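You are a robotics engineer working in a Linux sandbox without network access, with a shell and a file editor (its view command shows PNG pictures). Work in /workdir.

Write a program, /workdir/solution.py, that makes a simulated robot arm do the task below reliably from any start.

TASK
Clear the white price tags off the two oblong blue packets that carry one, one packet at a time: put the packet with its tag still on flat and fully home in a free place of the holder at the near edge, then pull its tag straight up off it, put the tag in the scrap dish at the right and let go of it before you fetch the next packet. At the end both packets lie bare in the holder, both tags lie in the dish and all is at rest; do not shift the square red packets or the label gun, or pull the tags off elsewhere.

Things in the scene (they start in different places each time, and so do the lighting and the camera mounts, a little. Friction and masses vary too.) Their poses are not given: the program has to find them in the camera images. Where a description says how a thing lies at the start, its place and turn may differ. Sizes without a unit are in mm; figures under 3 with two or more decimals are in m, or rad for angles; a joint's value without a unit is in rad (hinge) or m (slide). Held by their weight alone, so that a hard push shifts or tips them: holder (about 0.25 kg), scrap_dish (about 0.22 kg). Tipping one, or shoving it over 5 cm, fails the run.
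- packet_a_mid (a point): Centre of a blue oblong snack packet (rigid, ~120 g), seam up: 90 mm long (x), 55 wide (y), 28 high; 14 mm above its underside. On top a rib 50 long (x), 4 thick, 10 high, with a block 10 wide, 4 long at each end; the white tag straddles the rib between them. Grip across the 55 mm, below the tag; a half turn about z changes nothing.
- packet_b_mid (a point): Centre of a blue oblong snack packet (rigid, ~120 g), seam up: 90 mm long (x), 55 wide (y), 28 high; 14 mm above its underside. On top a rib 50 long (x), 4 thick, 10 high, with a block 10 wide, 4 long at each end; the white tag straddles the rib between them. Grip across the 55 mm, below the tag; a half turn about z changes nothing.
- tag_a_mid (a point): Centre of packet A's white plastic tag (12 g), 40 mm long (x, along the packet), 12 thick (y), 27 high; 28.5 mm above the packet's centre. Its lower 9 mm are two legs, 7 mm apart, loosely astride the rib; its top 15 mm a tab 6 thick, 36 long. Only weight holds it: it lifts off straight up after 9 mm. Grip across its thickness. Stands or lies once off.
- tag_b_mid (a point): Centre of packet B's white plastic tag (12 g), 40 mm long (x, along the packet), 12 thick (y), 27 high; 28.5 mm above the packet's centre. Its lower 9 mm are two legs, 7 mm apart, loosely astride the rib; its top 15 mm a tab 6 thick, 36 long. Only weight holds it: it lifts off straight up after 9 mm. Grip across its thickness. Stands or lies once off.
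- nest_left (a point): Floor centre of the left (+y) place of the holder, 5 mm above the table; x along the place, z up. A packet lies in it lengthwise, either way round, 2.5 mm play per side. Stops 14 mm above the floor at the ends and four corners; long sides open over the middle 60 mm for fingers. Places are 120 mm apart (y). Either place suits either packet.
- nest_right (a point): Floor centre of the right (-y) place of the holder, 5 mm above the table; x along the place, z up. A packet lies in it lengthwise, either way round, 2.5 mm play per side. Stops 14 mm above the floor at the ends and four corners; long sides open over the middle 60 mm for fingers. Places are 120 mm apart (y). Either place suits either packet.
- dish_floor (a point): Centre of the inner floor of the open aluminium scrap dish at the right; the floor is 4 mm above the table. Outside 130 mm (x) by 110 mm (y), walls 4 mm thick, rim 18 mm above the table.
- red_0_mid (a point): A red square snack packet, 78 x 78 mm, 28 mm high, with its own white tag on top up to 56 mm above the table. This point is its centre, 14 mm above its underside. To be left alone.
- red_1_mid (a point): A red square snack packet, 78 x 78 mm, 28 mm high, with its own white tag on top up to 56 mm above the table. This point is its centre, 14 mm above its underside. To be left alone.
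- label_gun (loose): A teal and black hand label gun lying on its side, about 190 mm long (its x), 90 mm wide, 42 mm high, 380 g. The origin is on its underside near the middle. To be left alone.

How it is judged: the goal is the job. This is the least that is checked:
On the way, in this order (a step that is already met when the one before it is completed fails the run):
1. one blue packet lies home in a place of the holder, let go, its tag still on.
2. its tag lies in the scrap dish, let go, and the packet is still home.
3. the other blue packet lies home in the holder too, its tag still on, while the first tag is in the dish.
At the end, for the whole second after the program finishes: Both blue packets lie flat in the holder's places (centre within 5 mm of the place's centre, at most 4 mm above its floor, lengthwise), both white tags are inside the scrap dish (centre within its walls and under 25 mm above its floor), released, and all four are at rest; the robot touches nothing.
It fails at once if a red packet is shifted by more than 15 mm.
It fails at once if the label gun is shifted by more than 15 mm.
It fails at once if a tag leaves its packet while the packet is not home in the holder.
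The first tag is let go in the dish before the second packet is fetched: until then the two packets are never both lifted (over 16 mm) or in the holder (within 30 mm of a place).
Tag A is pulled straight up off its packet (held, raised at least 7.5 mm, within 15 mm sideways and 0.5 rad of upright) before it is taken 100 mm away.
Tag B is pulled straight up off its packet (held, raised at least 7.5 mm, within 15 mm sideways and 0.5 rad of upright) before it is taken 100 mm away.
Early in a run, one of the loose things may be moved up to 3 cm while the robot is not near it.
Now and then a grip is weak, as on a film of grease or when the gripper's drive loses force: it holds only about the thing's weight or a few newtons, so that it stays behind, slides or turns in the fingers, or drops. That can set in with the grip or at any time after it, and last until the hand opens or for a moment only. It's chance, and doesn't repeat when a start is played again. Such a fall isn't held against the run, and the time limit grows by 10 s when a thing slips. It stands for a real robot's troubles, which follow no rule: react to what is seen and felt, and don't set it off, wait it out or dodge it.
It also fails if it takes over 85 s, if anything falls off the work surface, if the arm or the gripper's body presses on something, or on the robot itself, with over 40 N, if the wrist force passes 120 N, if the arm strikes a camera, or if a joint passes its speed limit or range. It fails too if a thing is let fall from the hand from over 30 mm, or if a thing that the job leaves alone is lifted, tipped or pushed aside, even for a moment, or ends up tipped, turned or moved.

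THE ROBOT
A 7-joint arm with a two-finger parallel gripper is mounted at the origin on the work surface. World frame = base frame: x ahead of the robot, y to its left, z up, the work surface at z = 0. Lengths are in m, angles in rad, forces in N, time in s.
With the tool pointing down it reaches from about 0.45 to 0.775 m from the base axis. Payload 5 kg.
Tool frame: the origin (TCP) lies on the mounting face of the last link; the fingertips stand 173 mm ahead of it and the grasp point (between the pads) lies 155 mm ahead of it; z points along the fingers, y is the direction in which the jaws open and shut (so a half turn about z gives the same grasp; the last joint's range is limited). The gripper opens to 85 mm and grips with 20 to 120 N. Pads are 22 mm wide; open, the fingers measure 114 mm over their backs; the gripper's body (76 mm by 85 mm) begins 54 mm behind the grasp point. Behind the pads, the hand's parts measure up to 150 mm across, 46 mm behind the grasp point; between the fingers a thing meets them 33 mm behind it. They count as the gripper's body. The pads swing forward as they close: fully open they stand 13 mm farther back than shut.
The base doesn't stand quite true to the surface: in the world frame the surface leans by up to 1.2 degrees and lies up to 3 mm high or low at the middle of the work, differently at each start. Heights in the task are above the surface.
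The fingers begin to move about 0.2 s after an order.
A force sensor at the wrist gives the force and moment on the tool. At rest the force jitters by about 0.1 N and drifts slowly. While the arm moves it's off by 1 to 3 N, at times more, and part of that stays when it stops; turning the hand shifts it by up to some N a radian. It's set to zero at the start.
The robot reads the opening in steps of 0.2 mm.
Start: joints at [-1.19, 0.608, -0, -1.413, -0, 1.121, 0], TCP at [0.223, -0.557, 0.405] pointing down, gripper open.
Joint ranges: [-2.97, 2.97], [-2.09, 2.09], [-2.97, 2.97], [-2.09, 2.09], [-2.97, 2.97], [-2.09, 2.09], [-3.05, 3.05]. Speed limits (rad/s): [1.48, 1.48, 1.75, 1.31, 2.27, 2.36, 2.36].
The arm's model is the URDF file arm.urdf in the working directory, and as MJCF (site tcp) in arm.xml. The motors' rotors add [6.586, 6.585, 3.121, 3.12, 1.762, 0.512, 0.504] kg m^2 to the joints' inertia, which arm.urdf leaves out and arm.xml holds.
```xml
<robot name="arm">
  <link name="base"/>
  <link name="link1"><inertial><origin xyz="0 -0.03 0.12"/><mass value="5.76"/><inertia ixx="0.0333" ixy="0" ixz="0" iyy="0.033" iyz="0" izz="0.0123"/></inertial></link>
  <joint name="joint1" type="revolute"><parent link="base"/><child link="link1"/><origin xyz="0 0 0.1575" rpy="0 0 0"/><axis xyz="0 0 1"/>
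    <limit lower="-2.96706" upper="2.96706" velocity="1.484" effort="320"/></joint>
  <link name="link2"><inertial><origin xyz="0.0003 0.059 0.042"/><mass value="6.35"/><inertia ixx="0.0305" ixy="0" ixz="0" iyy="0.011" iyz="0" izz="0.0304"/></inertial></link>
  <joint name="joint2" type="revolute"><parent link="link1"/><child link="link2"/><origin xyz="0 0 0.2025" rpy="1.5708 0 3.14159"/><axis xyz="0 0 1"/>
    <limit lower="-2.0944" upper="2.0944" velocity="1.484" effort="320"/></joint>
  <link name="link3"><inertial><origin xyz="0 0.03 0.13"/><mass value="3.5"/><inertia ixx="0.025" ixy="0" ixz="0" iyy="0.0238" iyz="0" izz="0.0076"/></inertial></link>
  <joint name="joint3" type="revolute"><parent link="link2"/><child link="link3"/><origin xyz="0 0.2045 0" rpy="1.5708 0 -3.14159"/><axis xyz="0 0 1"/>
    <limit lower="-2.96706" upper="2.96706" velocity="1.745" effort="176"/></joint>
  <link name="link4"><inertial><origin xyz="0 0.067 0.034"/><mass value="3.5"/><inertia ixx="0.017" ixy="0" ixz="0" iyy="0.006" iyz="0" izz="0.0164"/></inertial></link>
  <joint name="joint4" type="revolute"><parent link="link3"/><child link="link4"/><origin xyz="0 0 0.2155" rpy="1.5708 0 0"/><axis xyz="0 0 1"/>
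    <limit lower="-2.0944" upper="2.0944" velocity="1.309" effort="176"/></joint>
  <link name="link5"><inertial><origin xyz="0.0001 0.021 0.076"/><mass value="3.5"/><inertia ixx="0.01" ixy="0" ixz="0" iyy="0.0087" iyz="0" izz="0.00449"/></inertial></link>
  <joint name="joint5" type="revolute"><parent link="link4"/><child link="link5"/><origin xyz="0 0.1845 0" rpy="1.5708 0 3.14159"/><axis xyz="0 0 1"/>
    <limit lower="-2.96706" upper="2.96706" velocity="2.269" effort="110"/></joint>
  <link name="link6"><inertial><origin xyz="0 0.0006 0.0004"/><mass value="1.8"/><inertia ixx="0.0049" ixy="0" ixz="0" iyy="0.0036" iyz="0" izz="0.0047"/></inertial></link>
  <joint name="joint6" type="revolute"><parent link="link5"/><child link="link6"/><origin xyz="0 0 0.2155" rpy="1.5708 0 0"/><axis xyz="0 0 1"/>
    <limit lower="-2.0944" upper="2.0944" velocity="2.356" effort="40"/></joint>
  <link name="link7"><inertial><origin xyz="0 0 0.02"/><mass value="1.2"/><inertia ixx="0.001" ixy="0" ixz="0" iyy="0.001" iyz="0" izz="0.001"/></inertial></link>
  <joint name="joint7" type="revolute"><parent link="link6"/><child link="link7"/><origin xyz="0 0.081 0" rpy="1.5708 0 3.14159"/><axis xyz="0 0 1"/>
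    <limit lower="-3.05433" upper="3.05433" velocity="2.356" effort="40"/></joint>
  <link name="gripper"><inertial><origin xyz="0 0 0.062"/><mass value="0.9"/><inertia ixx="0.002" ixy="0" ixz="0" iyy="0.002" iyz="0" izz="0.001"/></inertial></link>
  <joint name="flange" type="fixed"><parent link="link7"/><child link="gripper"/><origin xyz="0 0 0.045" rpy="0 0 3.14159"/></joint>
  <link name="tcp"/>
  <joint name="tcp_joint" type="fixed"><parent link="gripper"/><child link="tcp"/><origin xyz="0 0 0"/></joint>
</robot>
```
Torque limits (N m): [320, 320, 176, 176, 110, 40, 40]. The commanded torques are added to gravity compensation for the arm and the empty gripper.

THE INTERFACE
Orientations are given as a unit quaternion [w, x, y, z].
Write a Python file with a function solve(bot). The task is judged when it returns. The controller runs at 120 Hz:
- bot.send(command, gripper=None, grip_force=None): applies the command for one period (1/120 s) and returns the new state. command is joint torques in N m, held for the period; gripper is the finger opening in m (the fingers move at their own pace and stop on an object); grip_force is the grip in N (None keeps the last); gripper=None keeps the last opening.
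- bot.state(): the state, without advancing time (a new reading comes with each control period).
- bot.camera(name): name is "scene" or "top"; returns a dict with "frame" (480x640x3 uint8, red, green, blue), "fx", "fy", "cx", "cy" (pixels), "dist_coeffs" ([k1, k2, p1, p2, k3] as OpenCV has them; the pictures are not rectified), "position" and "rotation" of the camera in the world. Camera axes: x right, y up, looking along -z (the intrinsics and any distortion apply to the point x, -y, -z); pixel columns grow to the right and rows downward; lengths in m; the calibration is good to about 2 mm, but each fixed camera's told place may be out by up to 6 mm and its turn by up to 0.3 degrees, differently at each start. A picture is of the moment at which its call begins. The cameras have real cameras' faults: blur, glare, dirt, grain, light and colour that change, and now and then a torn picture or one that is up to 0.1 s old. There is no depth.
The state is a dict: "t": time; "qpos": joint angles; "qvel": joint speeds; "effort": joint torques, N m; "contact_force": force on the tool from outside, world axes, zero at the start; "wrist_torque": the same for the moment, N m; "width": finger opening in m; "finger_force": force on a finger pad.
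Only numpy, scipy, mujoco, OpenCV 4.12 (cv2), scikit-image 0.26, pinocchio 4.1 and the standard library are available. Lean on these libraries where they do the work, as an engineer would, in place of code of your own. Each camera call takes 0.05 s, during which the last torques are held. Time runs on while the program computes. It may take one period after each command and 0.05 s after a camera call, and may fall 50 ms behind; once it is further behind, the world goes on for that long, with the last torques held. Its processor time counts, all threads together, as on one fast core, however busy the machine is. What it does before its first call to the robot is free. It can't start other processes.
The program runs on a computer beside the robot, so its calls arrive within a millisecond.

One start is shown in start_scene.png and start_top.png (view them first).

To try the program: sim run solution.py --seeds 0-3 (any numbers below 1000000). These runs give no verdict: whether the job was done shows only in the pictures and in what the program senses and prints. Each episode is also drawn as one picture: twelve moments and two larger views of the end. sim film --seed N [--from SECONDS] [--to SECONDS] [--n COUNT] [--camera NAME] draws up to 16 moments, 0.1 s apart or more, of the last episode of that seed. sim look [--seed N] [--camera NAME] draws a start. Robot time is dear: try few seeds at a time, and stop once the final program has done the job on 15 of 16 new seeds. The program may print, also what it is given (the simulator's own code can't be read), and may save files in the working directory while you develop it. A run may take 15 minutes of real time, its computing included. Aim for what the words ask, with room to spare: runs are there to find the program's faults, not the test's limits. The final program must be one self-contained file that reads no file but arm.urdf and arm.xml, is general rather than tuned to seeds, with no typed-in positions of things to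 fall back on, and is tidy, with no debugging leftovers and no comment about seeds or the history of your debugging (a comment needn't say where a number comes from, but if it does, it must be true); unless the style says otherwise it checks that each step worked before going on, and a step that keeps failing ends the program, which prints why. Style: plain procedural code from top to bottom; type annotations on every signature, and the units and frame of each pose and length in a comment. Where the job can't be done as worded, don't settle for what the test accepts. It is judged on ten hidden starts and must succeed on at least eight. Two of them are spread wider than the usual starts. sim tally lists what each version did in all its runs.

```bash
cd /workdir; ls -la; cat arm.xml; sim --help; nproc
```

View /workdir/start_scene.png

View /workdir/start_top.png

```text
total 724
drwxr-xr-x  3 agent agent   4096 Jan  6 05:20 .
drwxr-xr-x 23 root  root    4096 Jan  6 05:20 ..
-rw-r--r--  1 agent agent   3288 Jan  1  1970 arm.urdf
-rw-r--r--  1 agent agent   2242 Jan  1  1970 arm.xml
drwxr-xr-x  2 agent agent   4096 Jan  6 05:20 pics
-rw-r--r--  1 agent agent 432332 Jan  1  1970 start_scene.png
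-rw-r--r--  1 agent agent 285235 Jan  1  1970 start_top.png
<mujoco model="arm">
  <compiler angle="radian" eulerseq="XYZ"/>
  <worldbody>
    <body name="link1" pos="0 0 0.1575" euler="0 0 0">
      <joint name="joint1" axis="0 0 1" range="-2.96706 2.96706" armature="6.59"/>
      <inertial pos="0 -0.03 0.12" mass="5.76" fullinertia="0.0333 0.033 0.0123 0 0 0"/>
      <body name="link2" pos="0 0 0.2025" euler="1.5708 0 3.14159">
        <joint name="joint2" axis="0 0 1" range="-2.0944 2.0944" armature="6.58"/>
        <inertial pos="0.0003 0.059 0.042" mass="6.35" fullinertia="0.0305 0.011 0.0304 0 0 0"/>
        <body name="link3" pos="0 0.2045 0" euler="1.5708 0 -3.14159">
          <joint name="joint3" axis="0 0 1" range="-2.96706 2.96706" armature="3.12"/>
          <inertial pos="0 0.03 0.13" mass="3.5" fullinertia="0.025 0.0238 0.0076 0 0 0"/>
          <body name="link4" pos="0 0 0.2155" euler="1.5708 0 0">
            <joint name="joint4" axis="0 0 1" range="-2.0944 2.0944" armature="3.12"/>
            <inertial pos="0 0.067 0.034" mass="3.5" fullinertia="0.017 0.006 0.0164 0 0 0"/>
            <body name="link5" pos="0 0.1845 0" euler="1.5708 0 3.14159">
              <joint name="joint5" axis="0 0 1" range="-2.96706 2.96706" armature="1.76"/>
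              <inertial pos="0.0001 0.021 0.076" mass="3.5" fullinertia="0.01 0.0087 0.00449 0 0 0"/>
              <body name="link6" pos="0 0 0.2155" euler="1.5708 0 0">
                <joint name="joint6" axis="0 0 1" range="-2.0944 2.0944" armature="0.512"/>
                <inertial pos="0 0.0006 0.0004" mass="1.8" fullinertia="0.0049 0.0036 0.0047 0 0 0"/>
                <body name="link7" pos="0 0.081 0" euler="1.5708 0 3.14159">
                  <joint name="joint7" axis="0 0 1" range="-3.05433 3.05433" armature="0.504"/>
                  <inertial pos="0 0 0.02" mass="1.2" fullinertia="0.001 0.001 0.001 0 0 0"/>
                  <body name="gripper" pos="0 0 0.045" euler="0 0 3.14159">
                    <inertial pos="0 0 0.062" mass="0.9" diaginertia="0.002 0.002 0.001"/>
                    <site name="tcp" pos="0 0 0"/>
                  </body>
                </body>
              </body>
            </body>
          </body>
        </body>
      </body>
    </body>
  </worldbody>
</mujoco>usage: sim [-h] {run,look,film,tally} ...

positional arguments:
  {run,look,film,tally}

options:
  -h, --help            show this help message and exit
4
```

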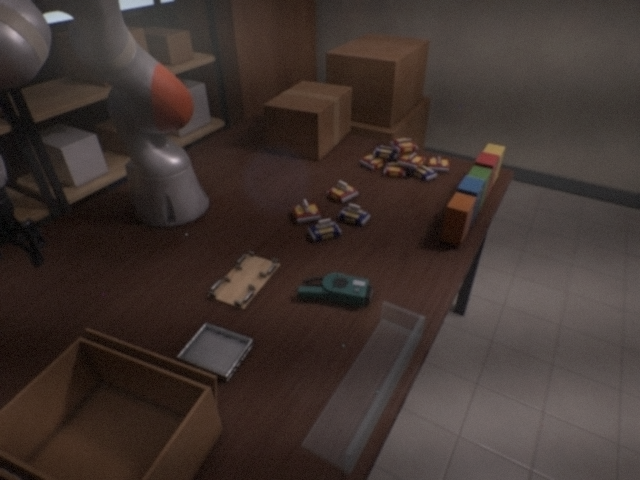

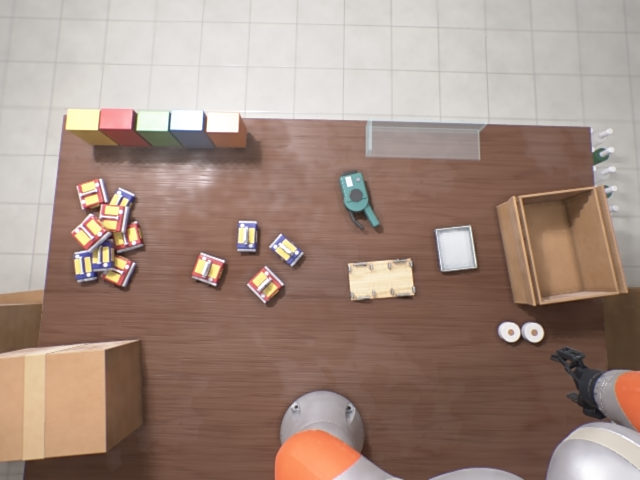

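```bash
cd /workdir; for c in run look film tally; do sim $c --help; done; ls pics; python3 -c "
import cv2
a=cv2.imread('start_top.png');b=cv2.imread('start_scene.png')
A=cv2.resize(a[160:320,180:500],None,fx=5,fy=5,interpolation=cv2.INTER_CUBIC)
B=cv2.resize(cv2.convertScaleAbs(b[170:390,160:400],alpha=1.8),None,fx=5,fy=5,interpolation=cv2.INTER_CUBIC)
cv2.imwrite('/tmp/a.png',A);cv2.imwrite('/tmp/b.png',B)"
```

View /tmp/a.png

View /tmp/b.png

```text
usage: sim run [-h] [--seeds SEEDS] [--film] program

positional arguments:
  program

options:
  -h, --help     show this help message and exit
  --seeds SEEDS
  --film
usage: sim look [-h] [--seed SEED] [--camera CAMERA]

options:
  -h, --help       show this help message and exit
  --seed SEED
  --camera CAMERA
usage: sim film [-h] [--seed SEED] [--from START] [--to STOP] [--n N]
                [--camera CAMERA]

options:
  -h, --help       show this help message and exit
  --seed SEED
  --from START
  --to STOP
  --n N
  --camera CAMERA
usage: sim tally [-h] [program]

positional arguments:
  program

options:
  -h, --help  show this help message and exit
```

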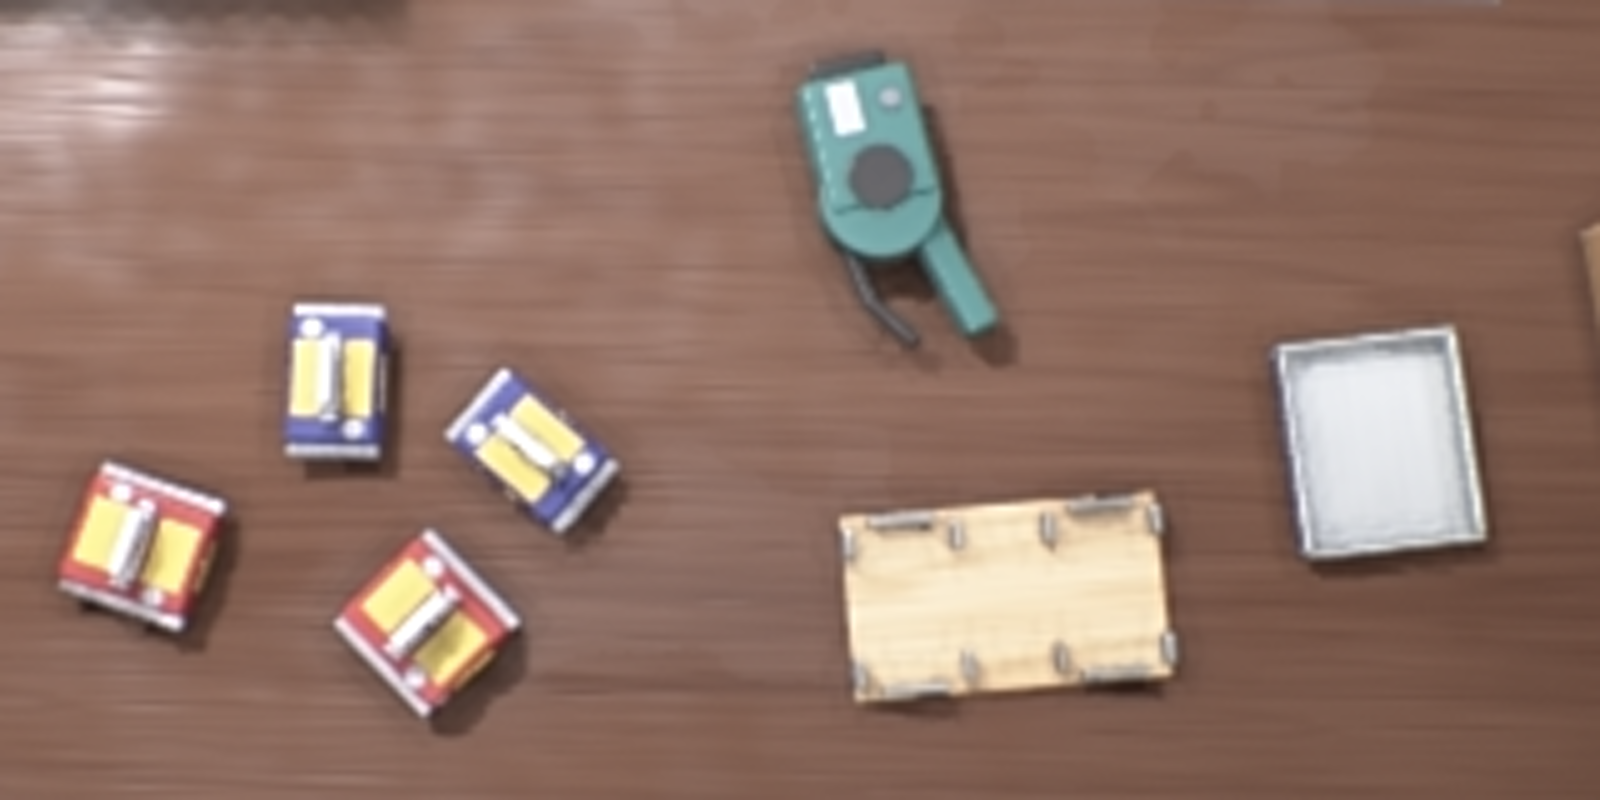

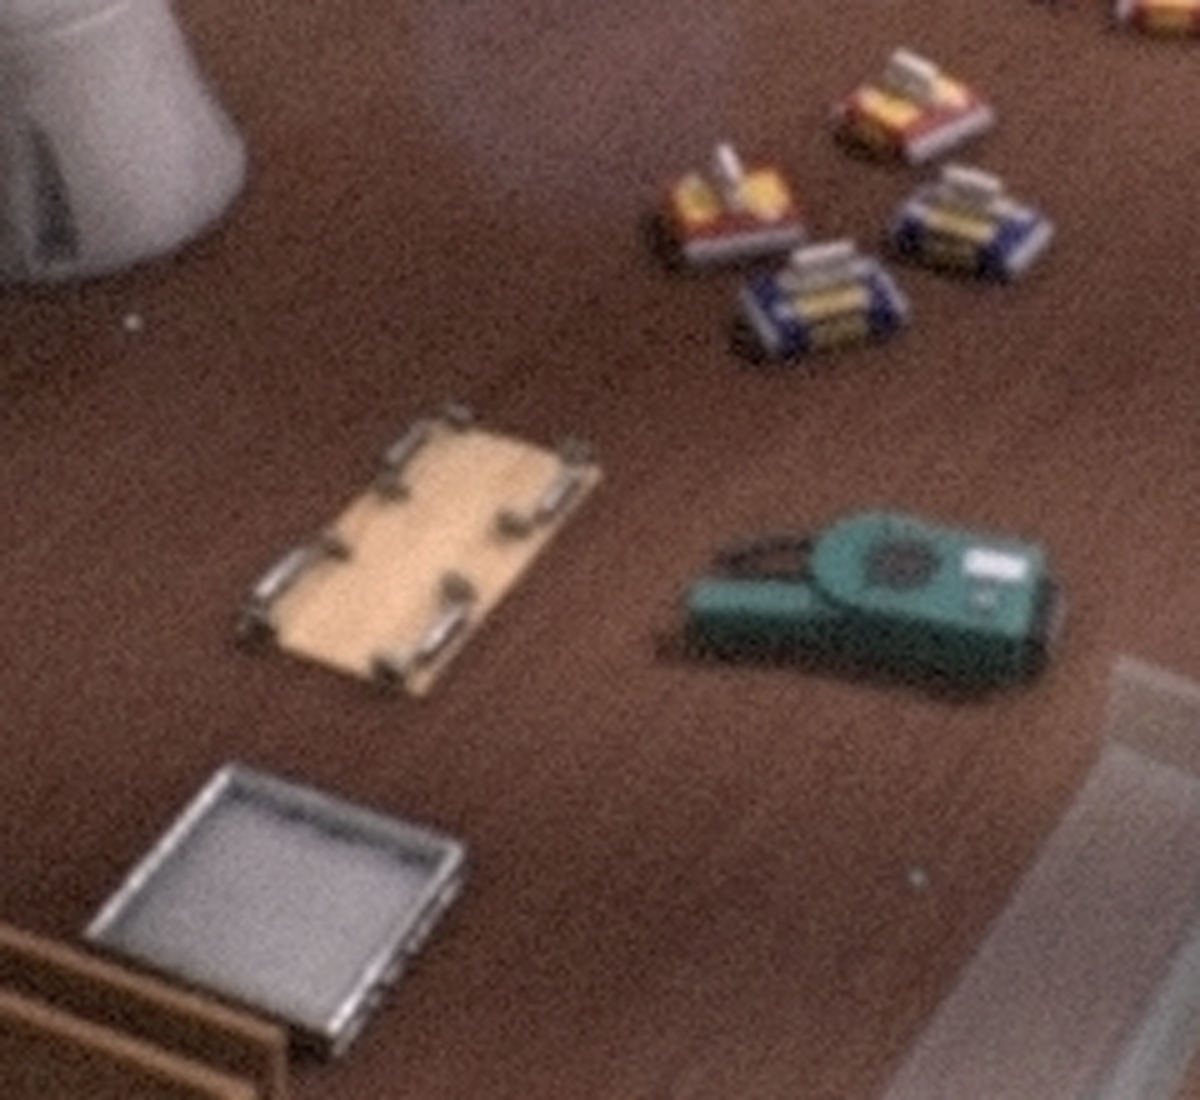

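```bash
cd /workdir; mkdir -p dev; cat > dev/cap.py <<'E'
import numpy as np, pickle, time, os
def solve(bot):
    s=bot.state(); q0=np.array(s['qpos']); print(s)
    out=[]
    for i in range(4):
        for n in ('top','scene'):
            c=bot.camera(n); out.append((n,c))
            s=bot.send(np.zeros(7))
    for n,c in out[:2]: print(n,{k:v for k,v in c.items() if k!='frame'})
    print(s)
    k=len([f for f in os.listdir('/workdir/dev') if f.startswith('cap_')])
    pickle.dump(out,open('/workdir/dev/cap_%d.pkl'%int(abs(out[0][1]['position'][0])*1e7),'wb'))
E
time sim run dev/cap.py --seeds 0-3; ls dev pics; time sim look --seed 5 --camera top
```

```text
seed 0: ran (1.77 s)
  peaks (forces smoothed over 0.04 s; joint_speed as a share of its limit): {'wrist_N': 0.39, 'joint_speed': 0.01}
  printed:
    {'t': 0.0, 'qpos': array([-1.18999946e+00,  6.08341619e-01,  1.21919187e-05, -1.41360953e+00,
            1.92539444e-05,  1.12059913e+00,  2.36843340e-06]), 'qvel': array([-1.58673617e-03, -6.57446531e-04, -1.30744750e-03, -5.33160583e-05,
            7.44606820e-04,  2.43191013e-03,  2.40930964e-04]), 'effort': array([-2.67350865e-01, -5.78488882e+01, -5.47955653e-01,  2.40389418e+01,
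           -6.61216232e-01, -2.19193277e-02,  6.55764646e-02]), 'contact_force': array([0., 0., 0.]), 'wrist_torque': array([-0.00434985, -0.00281365, -0.00654287]), 'finger_force': 0.0, 'width': 0.08547}
    top {'fx': 390.05, 'fy': 389.66, 'cx': 321.43, 'cy': 240.47, 'dist_coeffs': array([-5.334e-02,  6.130e-02,  9.000e-05,  2.300e-04, -2.032e-02]), 'position': array([0.39080508, 0.00171546, 1.18538789]), 'rotation': array([-0.70178542, -0.06198545,  0.05587123,  0.70748388])}
    scene {'fx': 429.8, 'fy': 429.6, 'cx': 320.5, 'cy': 239.9, 'dist_coeffs': array([-0.028 ,  0.0185,  0.    ,  0.    ,  0.    ]), 'position': array([ 1.0515284 , -0.79571534,  0.79869108]), 'rotation': array([0.86622662, 0.42368871, 0.11362652, 0.23922445])}
    {'t': 0.4667, 'qpos': array([-1.18999790e+00,  6.08376834e-01,  1.35396661e-05, -1.41353956e+00,
            1.52906383e-05,  1.12051484e+00, -1.00468757e-06]), 'qvel': array([ 0.00179417, -0.00016553, -0.000705  ,  0.00095564,  0.00062153,
            0.00086596,  0.0024253 ]), 'effort': array([-2.25023623e-01, -5.79691889e+01, -6.07278808e-01,  2.41378777e+01,
           -5.60115786e-01, -9.06275460e-02,  5.32563195e-02]), 'contact_force': array([-0.14368935,  0.02146187,  0.08793533]), 'wrist_torque': array([-0.00719851,  0.01036998,  0.00264028]), 'finger_force': 0.0, 'width': 0.08547}
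seed 1: ran (1.77 s)
  peaks (forces smoothed over 0.04 s; joint_speed as a share of its limit): {'wrist_N': 0.4, 'joint_speed': 0.01}
  printed:
    {'t': 0.0, 'qpos': array([-1.19000861e+00,  6.08344800e-01,  9.12053264e-07, -1.41360969e+00,
            1.82713915e-05,  1.12060144e+00, -6.46770095e-07]), 'qvel': array([-1.35634872e-03, -7.07173550e-05,  1.69723705e-03,  1.31606219e-03,
            9.41156782e-04,  1.22175570e-03,  6.91501302e-04]), 'effort': array([ 8.84041258e-01, -5.79601300e+01,  2.76882970e-02,  2.40436015e+01,
           -5.47018367e-01,  2.03710996e-02,  6.43226563e-02]), 'contact_force': array([0., 0., 0.]), 'wrist_torque': array([ 0.00645657, -0.01477233,  0.00437054]), 'finger_force': 0.0, 'width': 0.08547}
    top {'fx': 390.05, 'fy': 389.66, 'cx': 321.43, 'cy': 240.47, 'dist_coeffs': array([-5.334e-02,  6.130e-02,  9.000e-05,  2.300e-04, -2.032e-02]), 'position': array([0.39286029, 0.0268059 , 1.20688947]), 'rotation': array([-0.69772267, -0.05666892,  0.05581999,  0.71193808])}
    scene {'fx': 429.8, 'fy': 429.6, 'cx': 320.5, 'cy': 239.9, 'dist_coeffs': array([-0.028 ,  0.0185,  0.    ,  0.    ,  0.    ]), 'position': array([ 1.06666874, -0.80735198,  0.75957441]), 'rotation': array([0.86077248, 0.43692154, 0.12167332, 0.23101064])}
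    {'t': 0.4667, 'qpos': array([-1.19000954e+00,  6.08376814e-01, -7.72021072e-07, -1.41353910e+00,
            1.31227675e-05,  1.12051117e+00, -1.87579771e-06]), 'qvel': array([-0.00164313, -0.00054075,  0.00019395,  0.00065248, -0.00029917,
            0.00083349,  0.00032974]), 'effort': array([ 8.93368376e-01, -5.80030151e+01, -1.34153324e-01,  2.39117713e+01,
           -6.04738098e-01, -9.02007214e-03,  5.70091871e-02]), 'contact_force': array([-0.01094477,  0.24580203,  0.16703225]), 'wrist_torque': array([ 0.0083923 , -0.01637372,  0.00174432]), 'finger_force': 0.0, 'width': 0.08547}
seed 2: ran (1.77 s)
  peaks (forces smoothed over 0.04 s; joint_speed as a share of its limit): {'wrist_N': 0.4, 'joint_speed': 0.01}
  printed:
    {'t': 0.0, 'qpos': array([-1.18999317e+00,  6.08342700e-01,  1.32253152e-05, -1.41361008e+00,
            1.83221508e-05,  1.12060470e+00,  4.47554163e-07]), 'qvel': array([ 0.00097236,  0.00055718,  0.00094359, -0.00120139,  0.00074821,
            0.00043072,  0.0002054 ]), 'effort': array([-5.37757032e-01, -5.78020999e+01, -7.47765657e-01,  2.40525396e+01,
           -6.53621989e-01, -2.00245627e-02, -1.11922379e-02]), 'contact_force': array([0., 0., 0.]), 'wrist_torque': array([ 0.00162606,  0.00848328, -0.00462031]), 'finger_force': 0.0, 'width': 0.08547}
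    top {'fx': 390.05, 'fy': 389.66, 'cx': 321.43, 'cy': 240.47, 'dist_coeffs': array([-5.334e-02,  6.130e-02,  9.000e-05,  2.300e-04, -2.032e-02]), 'position': array([0.38006697, 0.02566897, 1.20806633]), 'rotation': array([ 0.70985341,  0.0572991 , -0.06605394, -0.69890044])}
    scene {'fx': 429.8, 'fy': 429.6, 'cx': 320.5, 'cy': 239.9, 'dist_coeffs': array([-0.028 ,  0.0185,  0.    ,  0.    ,  0.    ]), 'position': array([ 1.06778068, -0.79152283,  0.78092882]), 'rotation': array([0.86719464, 0.4216948 , 0.12047648, 0.23586517])}
    {'t': 0.4667, 'qpos': array([-1.18999500e+00,  6.08373312e-01,  1.20867095e-05, -1.41354498e+00,
            2.07499086e-05,  1.12051657e+00,  4.25244847e-06]), 'qvel': array([-5.06251566e-04,  5.77056360e-04,  3.71626192e-04,  5.61478744e-04,
            7.53860114e-04, -3.07388999e-05,  8.96239787e-04]), 'effort': array([-5.72822327e-01, -5.77853224e+01, -7.37380233e-01,  2.39395996e+01,
           -6.81544123e-01, -8.68335458e-02, -4.15849901e-02]), 'contact_force': array([ 0.1828808 , -0.12266999,  0.00331591]), 'wrist_torque': array([-0.00350495, -0.01484487,  0.00155839]), 'finger_force': 0.0, 'width': 0.08547}
seed 3: ran (1.77 s)
  peaks (forces smoothed over 0.04 s; joint_speed as a share of its limit): {'wrist_N': 0.4, 'joint_speed': 0.01}
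  printed:
    {'t': 0.0, 'qpos': array([-1.18998801e+00,  6.08346859e-01,  1.75809481e-05, -1.41360670e+00,
            2.28591486e-05,  1.12059871e+00,  8.06583227e-07]), 'qvel': array([ 1.49120920e-04,  8.64808849e-04, -3.12904771e-04, -8.34435967e-04,
           -1.46968603e-05, -9.22370904e-04,  4.01577677e-07]), 'effort': array([ -1.17202048, -58.23924948,  -1.05786392,  23.79012119,
            -0.68162386,   0.05885853,   0.07925347]), 'contact_force': array([0., 0., 0.]), 'wrist_torque': array([-0.00429713, -0.00597378, -0.00913495]), 'finger_force': 0.0, 'width': 0.08547}
    top {'fx': 390.05, 'fy': 389.66, 'cx': 321.43, 'cy': 240.47, 'dist_coeffs': array([-5.334e-02,  6.130e-02,  9.000e-05,  2.300e-04, -2.032e-02]), 'position': array([0.37338937, 0.01869232, 1.20399932]), 'rotation': array([ 0.71265666,  0.06177166, -0.05184943, -0.69686181])}
    scene {'fx': 429.8, 'fy': 429.6, 'cx': 320.5, 'cy': 239.9, 'dist_coeffs': array([-0.028 ,  0.0185,  0.    ,  0.    ,  0.    ]), 'position': array([ 1.05402642, -0.80062421,  0.79491096]), 'rotation': array([0.86777323, 0.41854247, 0.10914902, 0.24470045])}
    {'t': 0.4667, 'qpos': array([-1.18998918e+00,  6.08378897e-01,  2.19952702e-05, -1.41353395e+00,
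            1.66675628e-05,  1.12051974e+00,  2.82241909e-07]), 'qvel': array([ 0.00065638,  0.0006434 , -0.00083065,  0.0020437 ,  0.00052837,
            0.00033337, -0.00106386]), 'effort': array([-1.10077748e+00, -5.82111784e+01, -1.06917371e+00,  2.38787150e+01,
           -7.27553522e-01, -4.83228996e-02,  5.55045629e-02]), 'contact_force': array([ 0.1407547 ,  0.05516663, -0.04011854]), 'wrist_torque': array([-0.01406551, -0.0087089 ,  0.00985332]), 'finger_force': 0.0, 'width': 0.08547}
seed 0 drawn, picture: /workdir/pics/film_4_0.png
seed 1 drawn, picture: /workdir/pics/film_4_1.png
seed 2 drawn, picture: /workdir/pics/film_4_2.png
seed 3 drawn, picture: /workdir/pics/film_4_3.png
4 run
dev:
cap.py
cap_3733893.pkl
cap_3800669.pkl
cap_3908050.pkl
cap_3928602.pkl

pics:
film_4_0.png
film_4_1.png
film_4_2.png
film_4_3.png
picture: /workdir/pics/look_1.png

real	0m11.327s
user	0m0.019s
sys	0m0.015s

real	0m2.855s
user	0m0.021s
sys	0m0.012s
```

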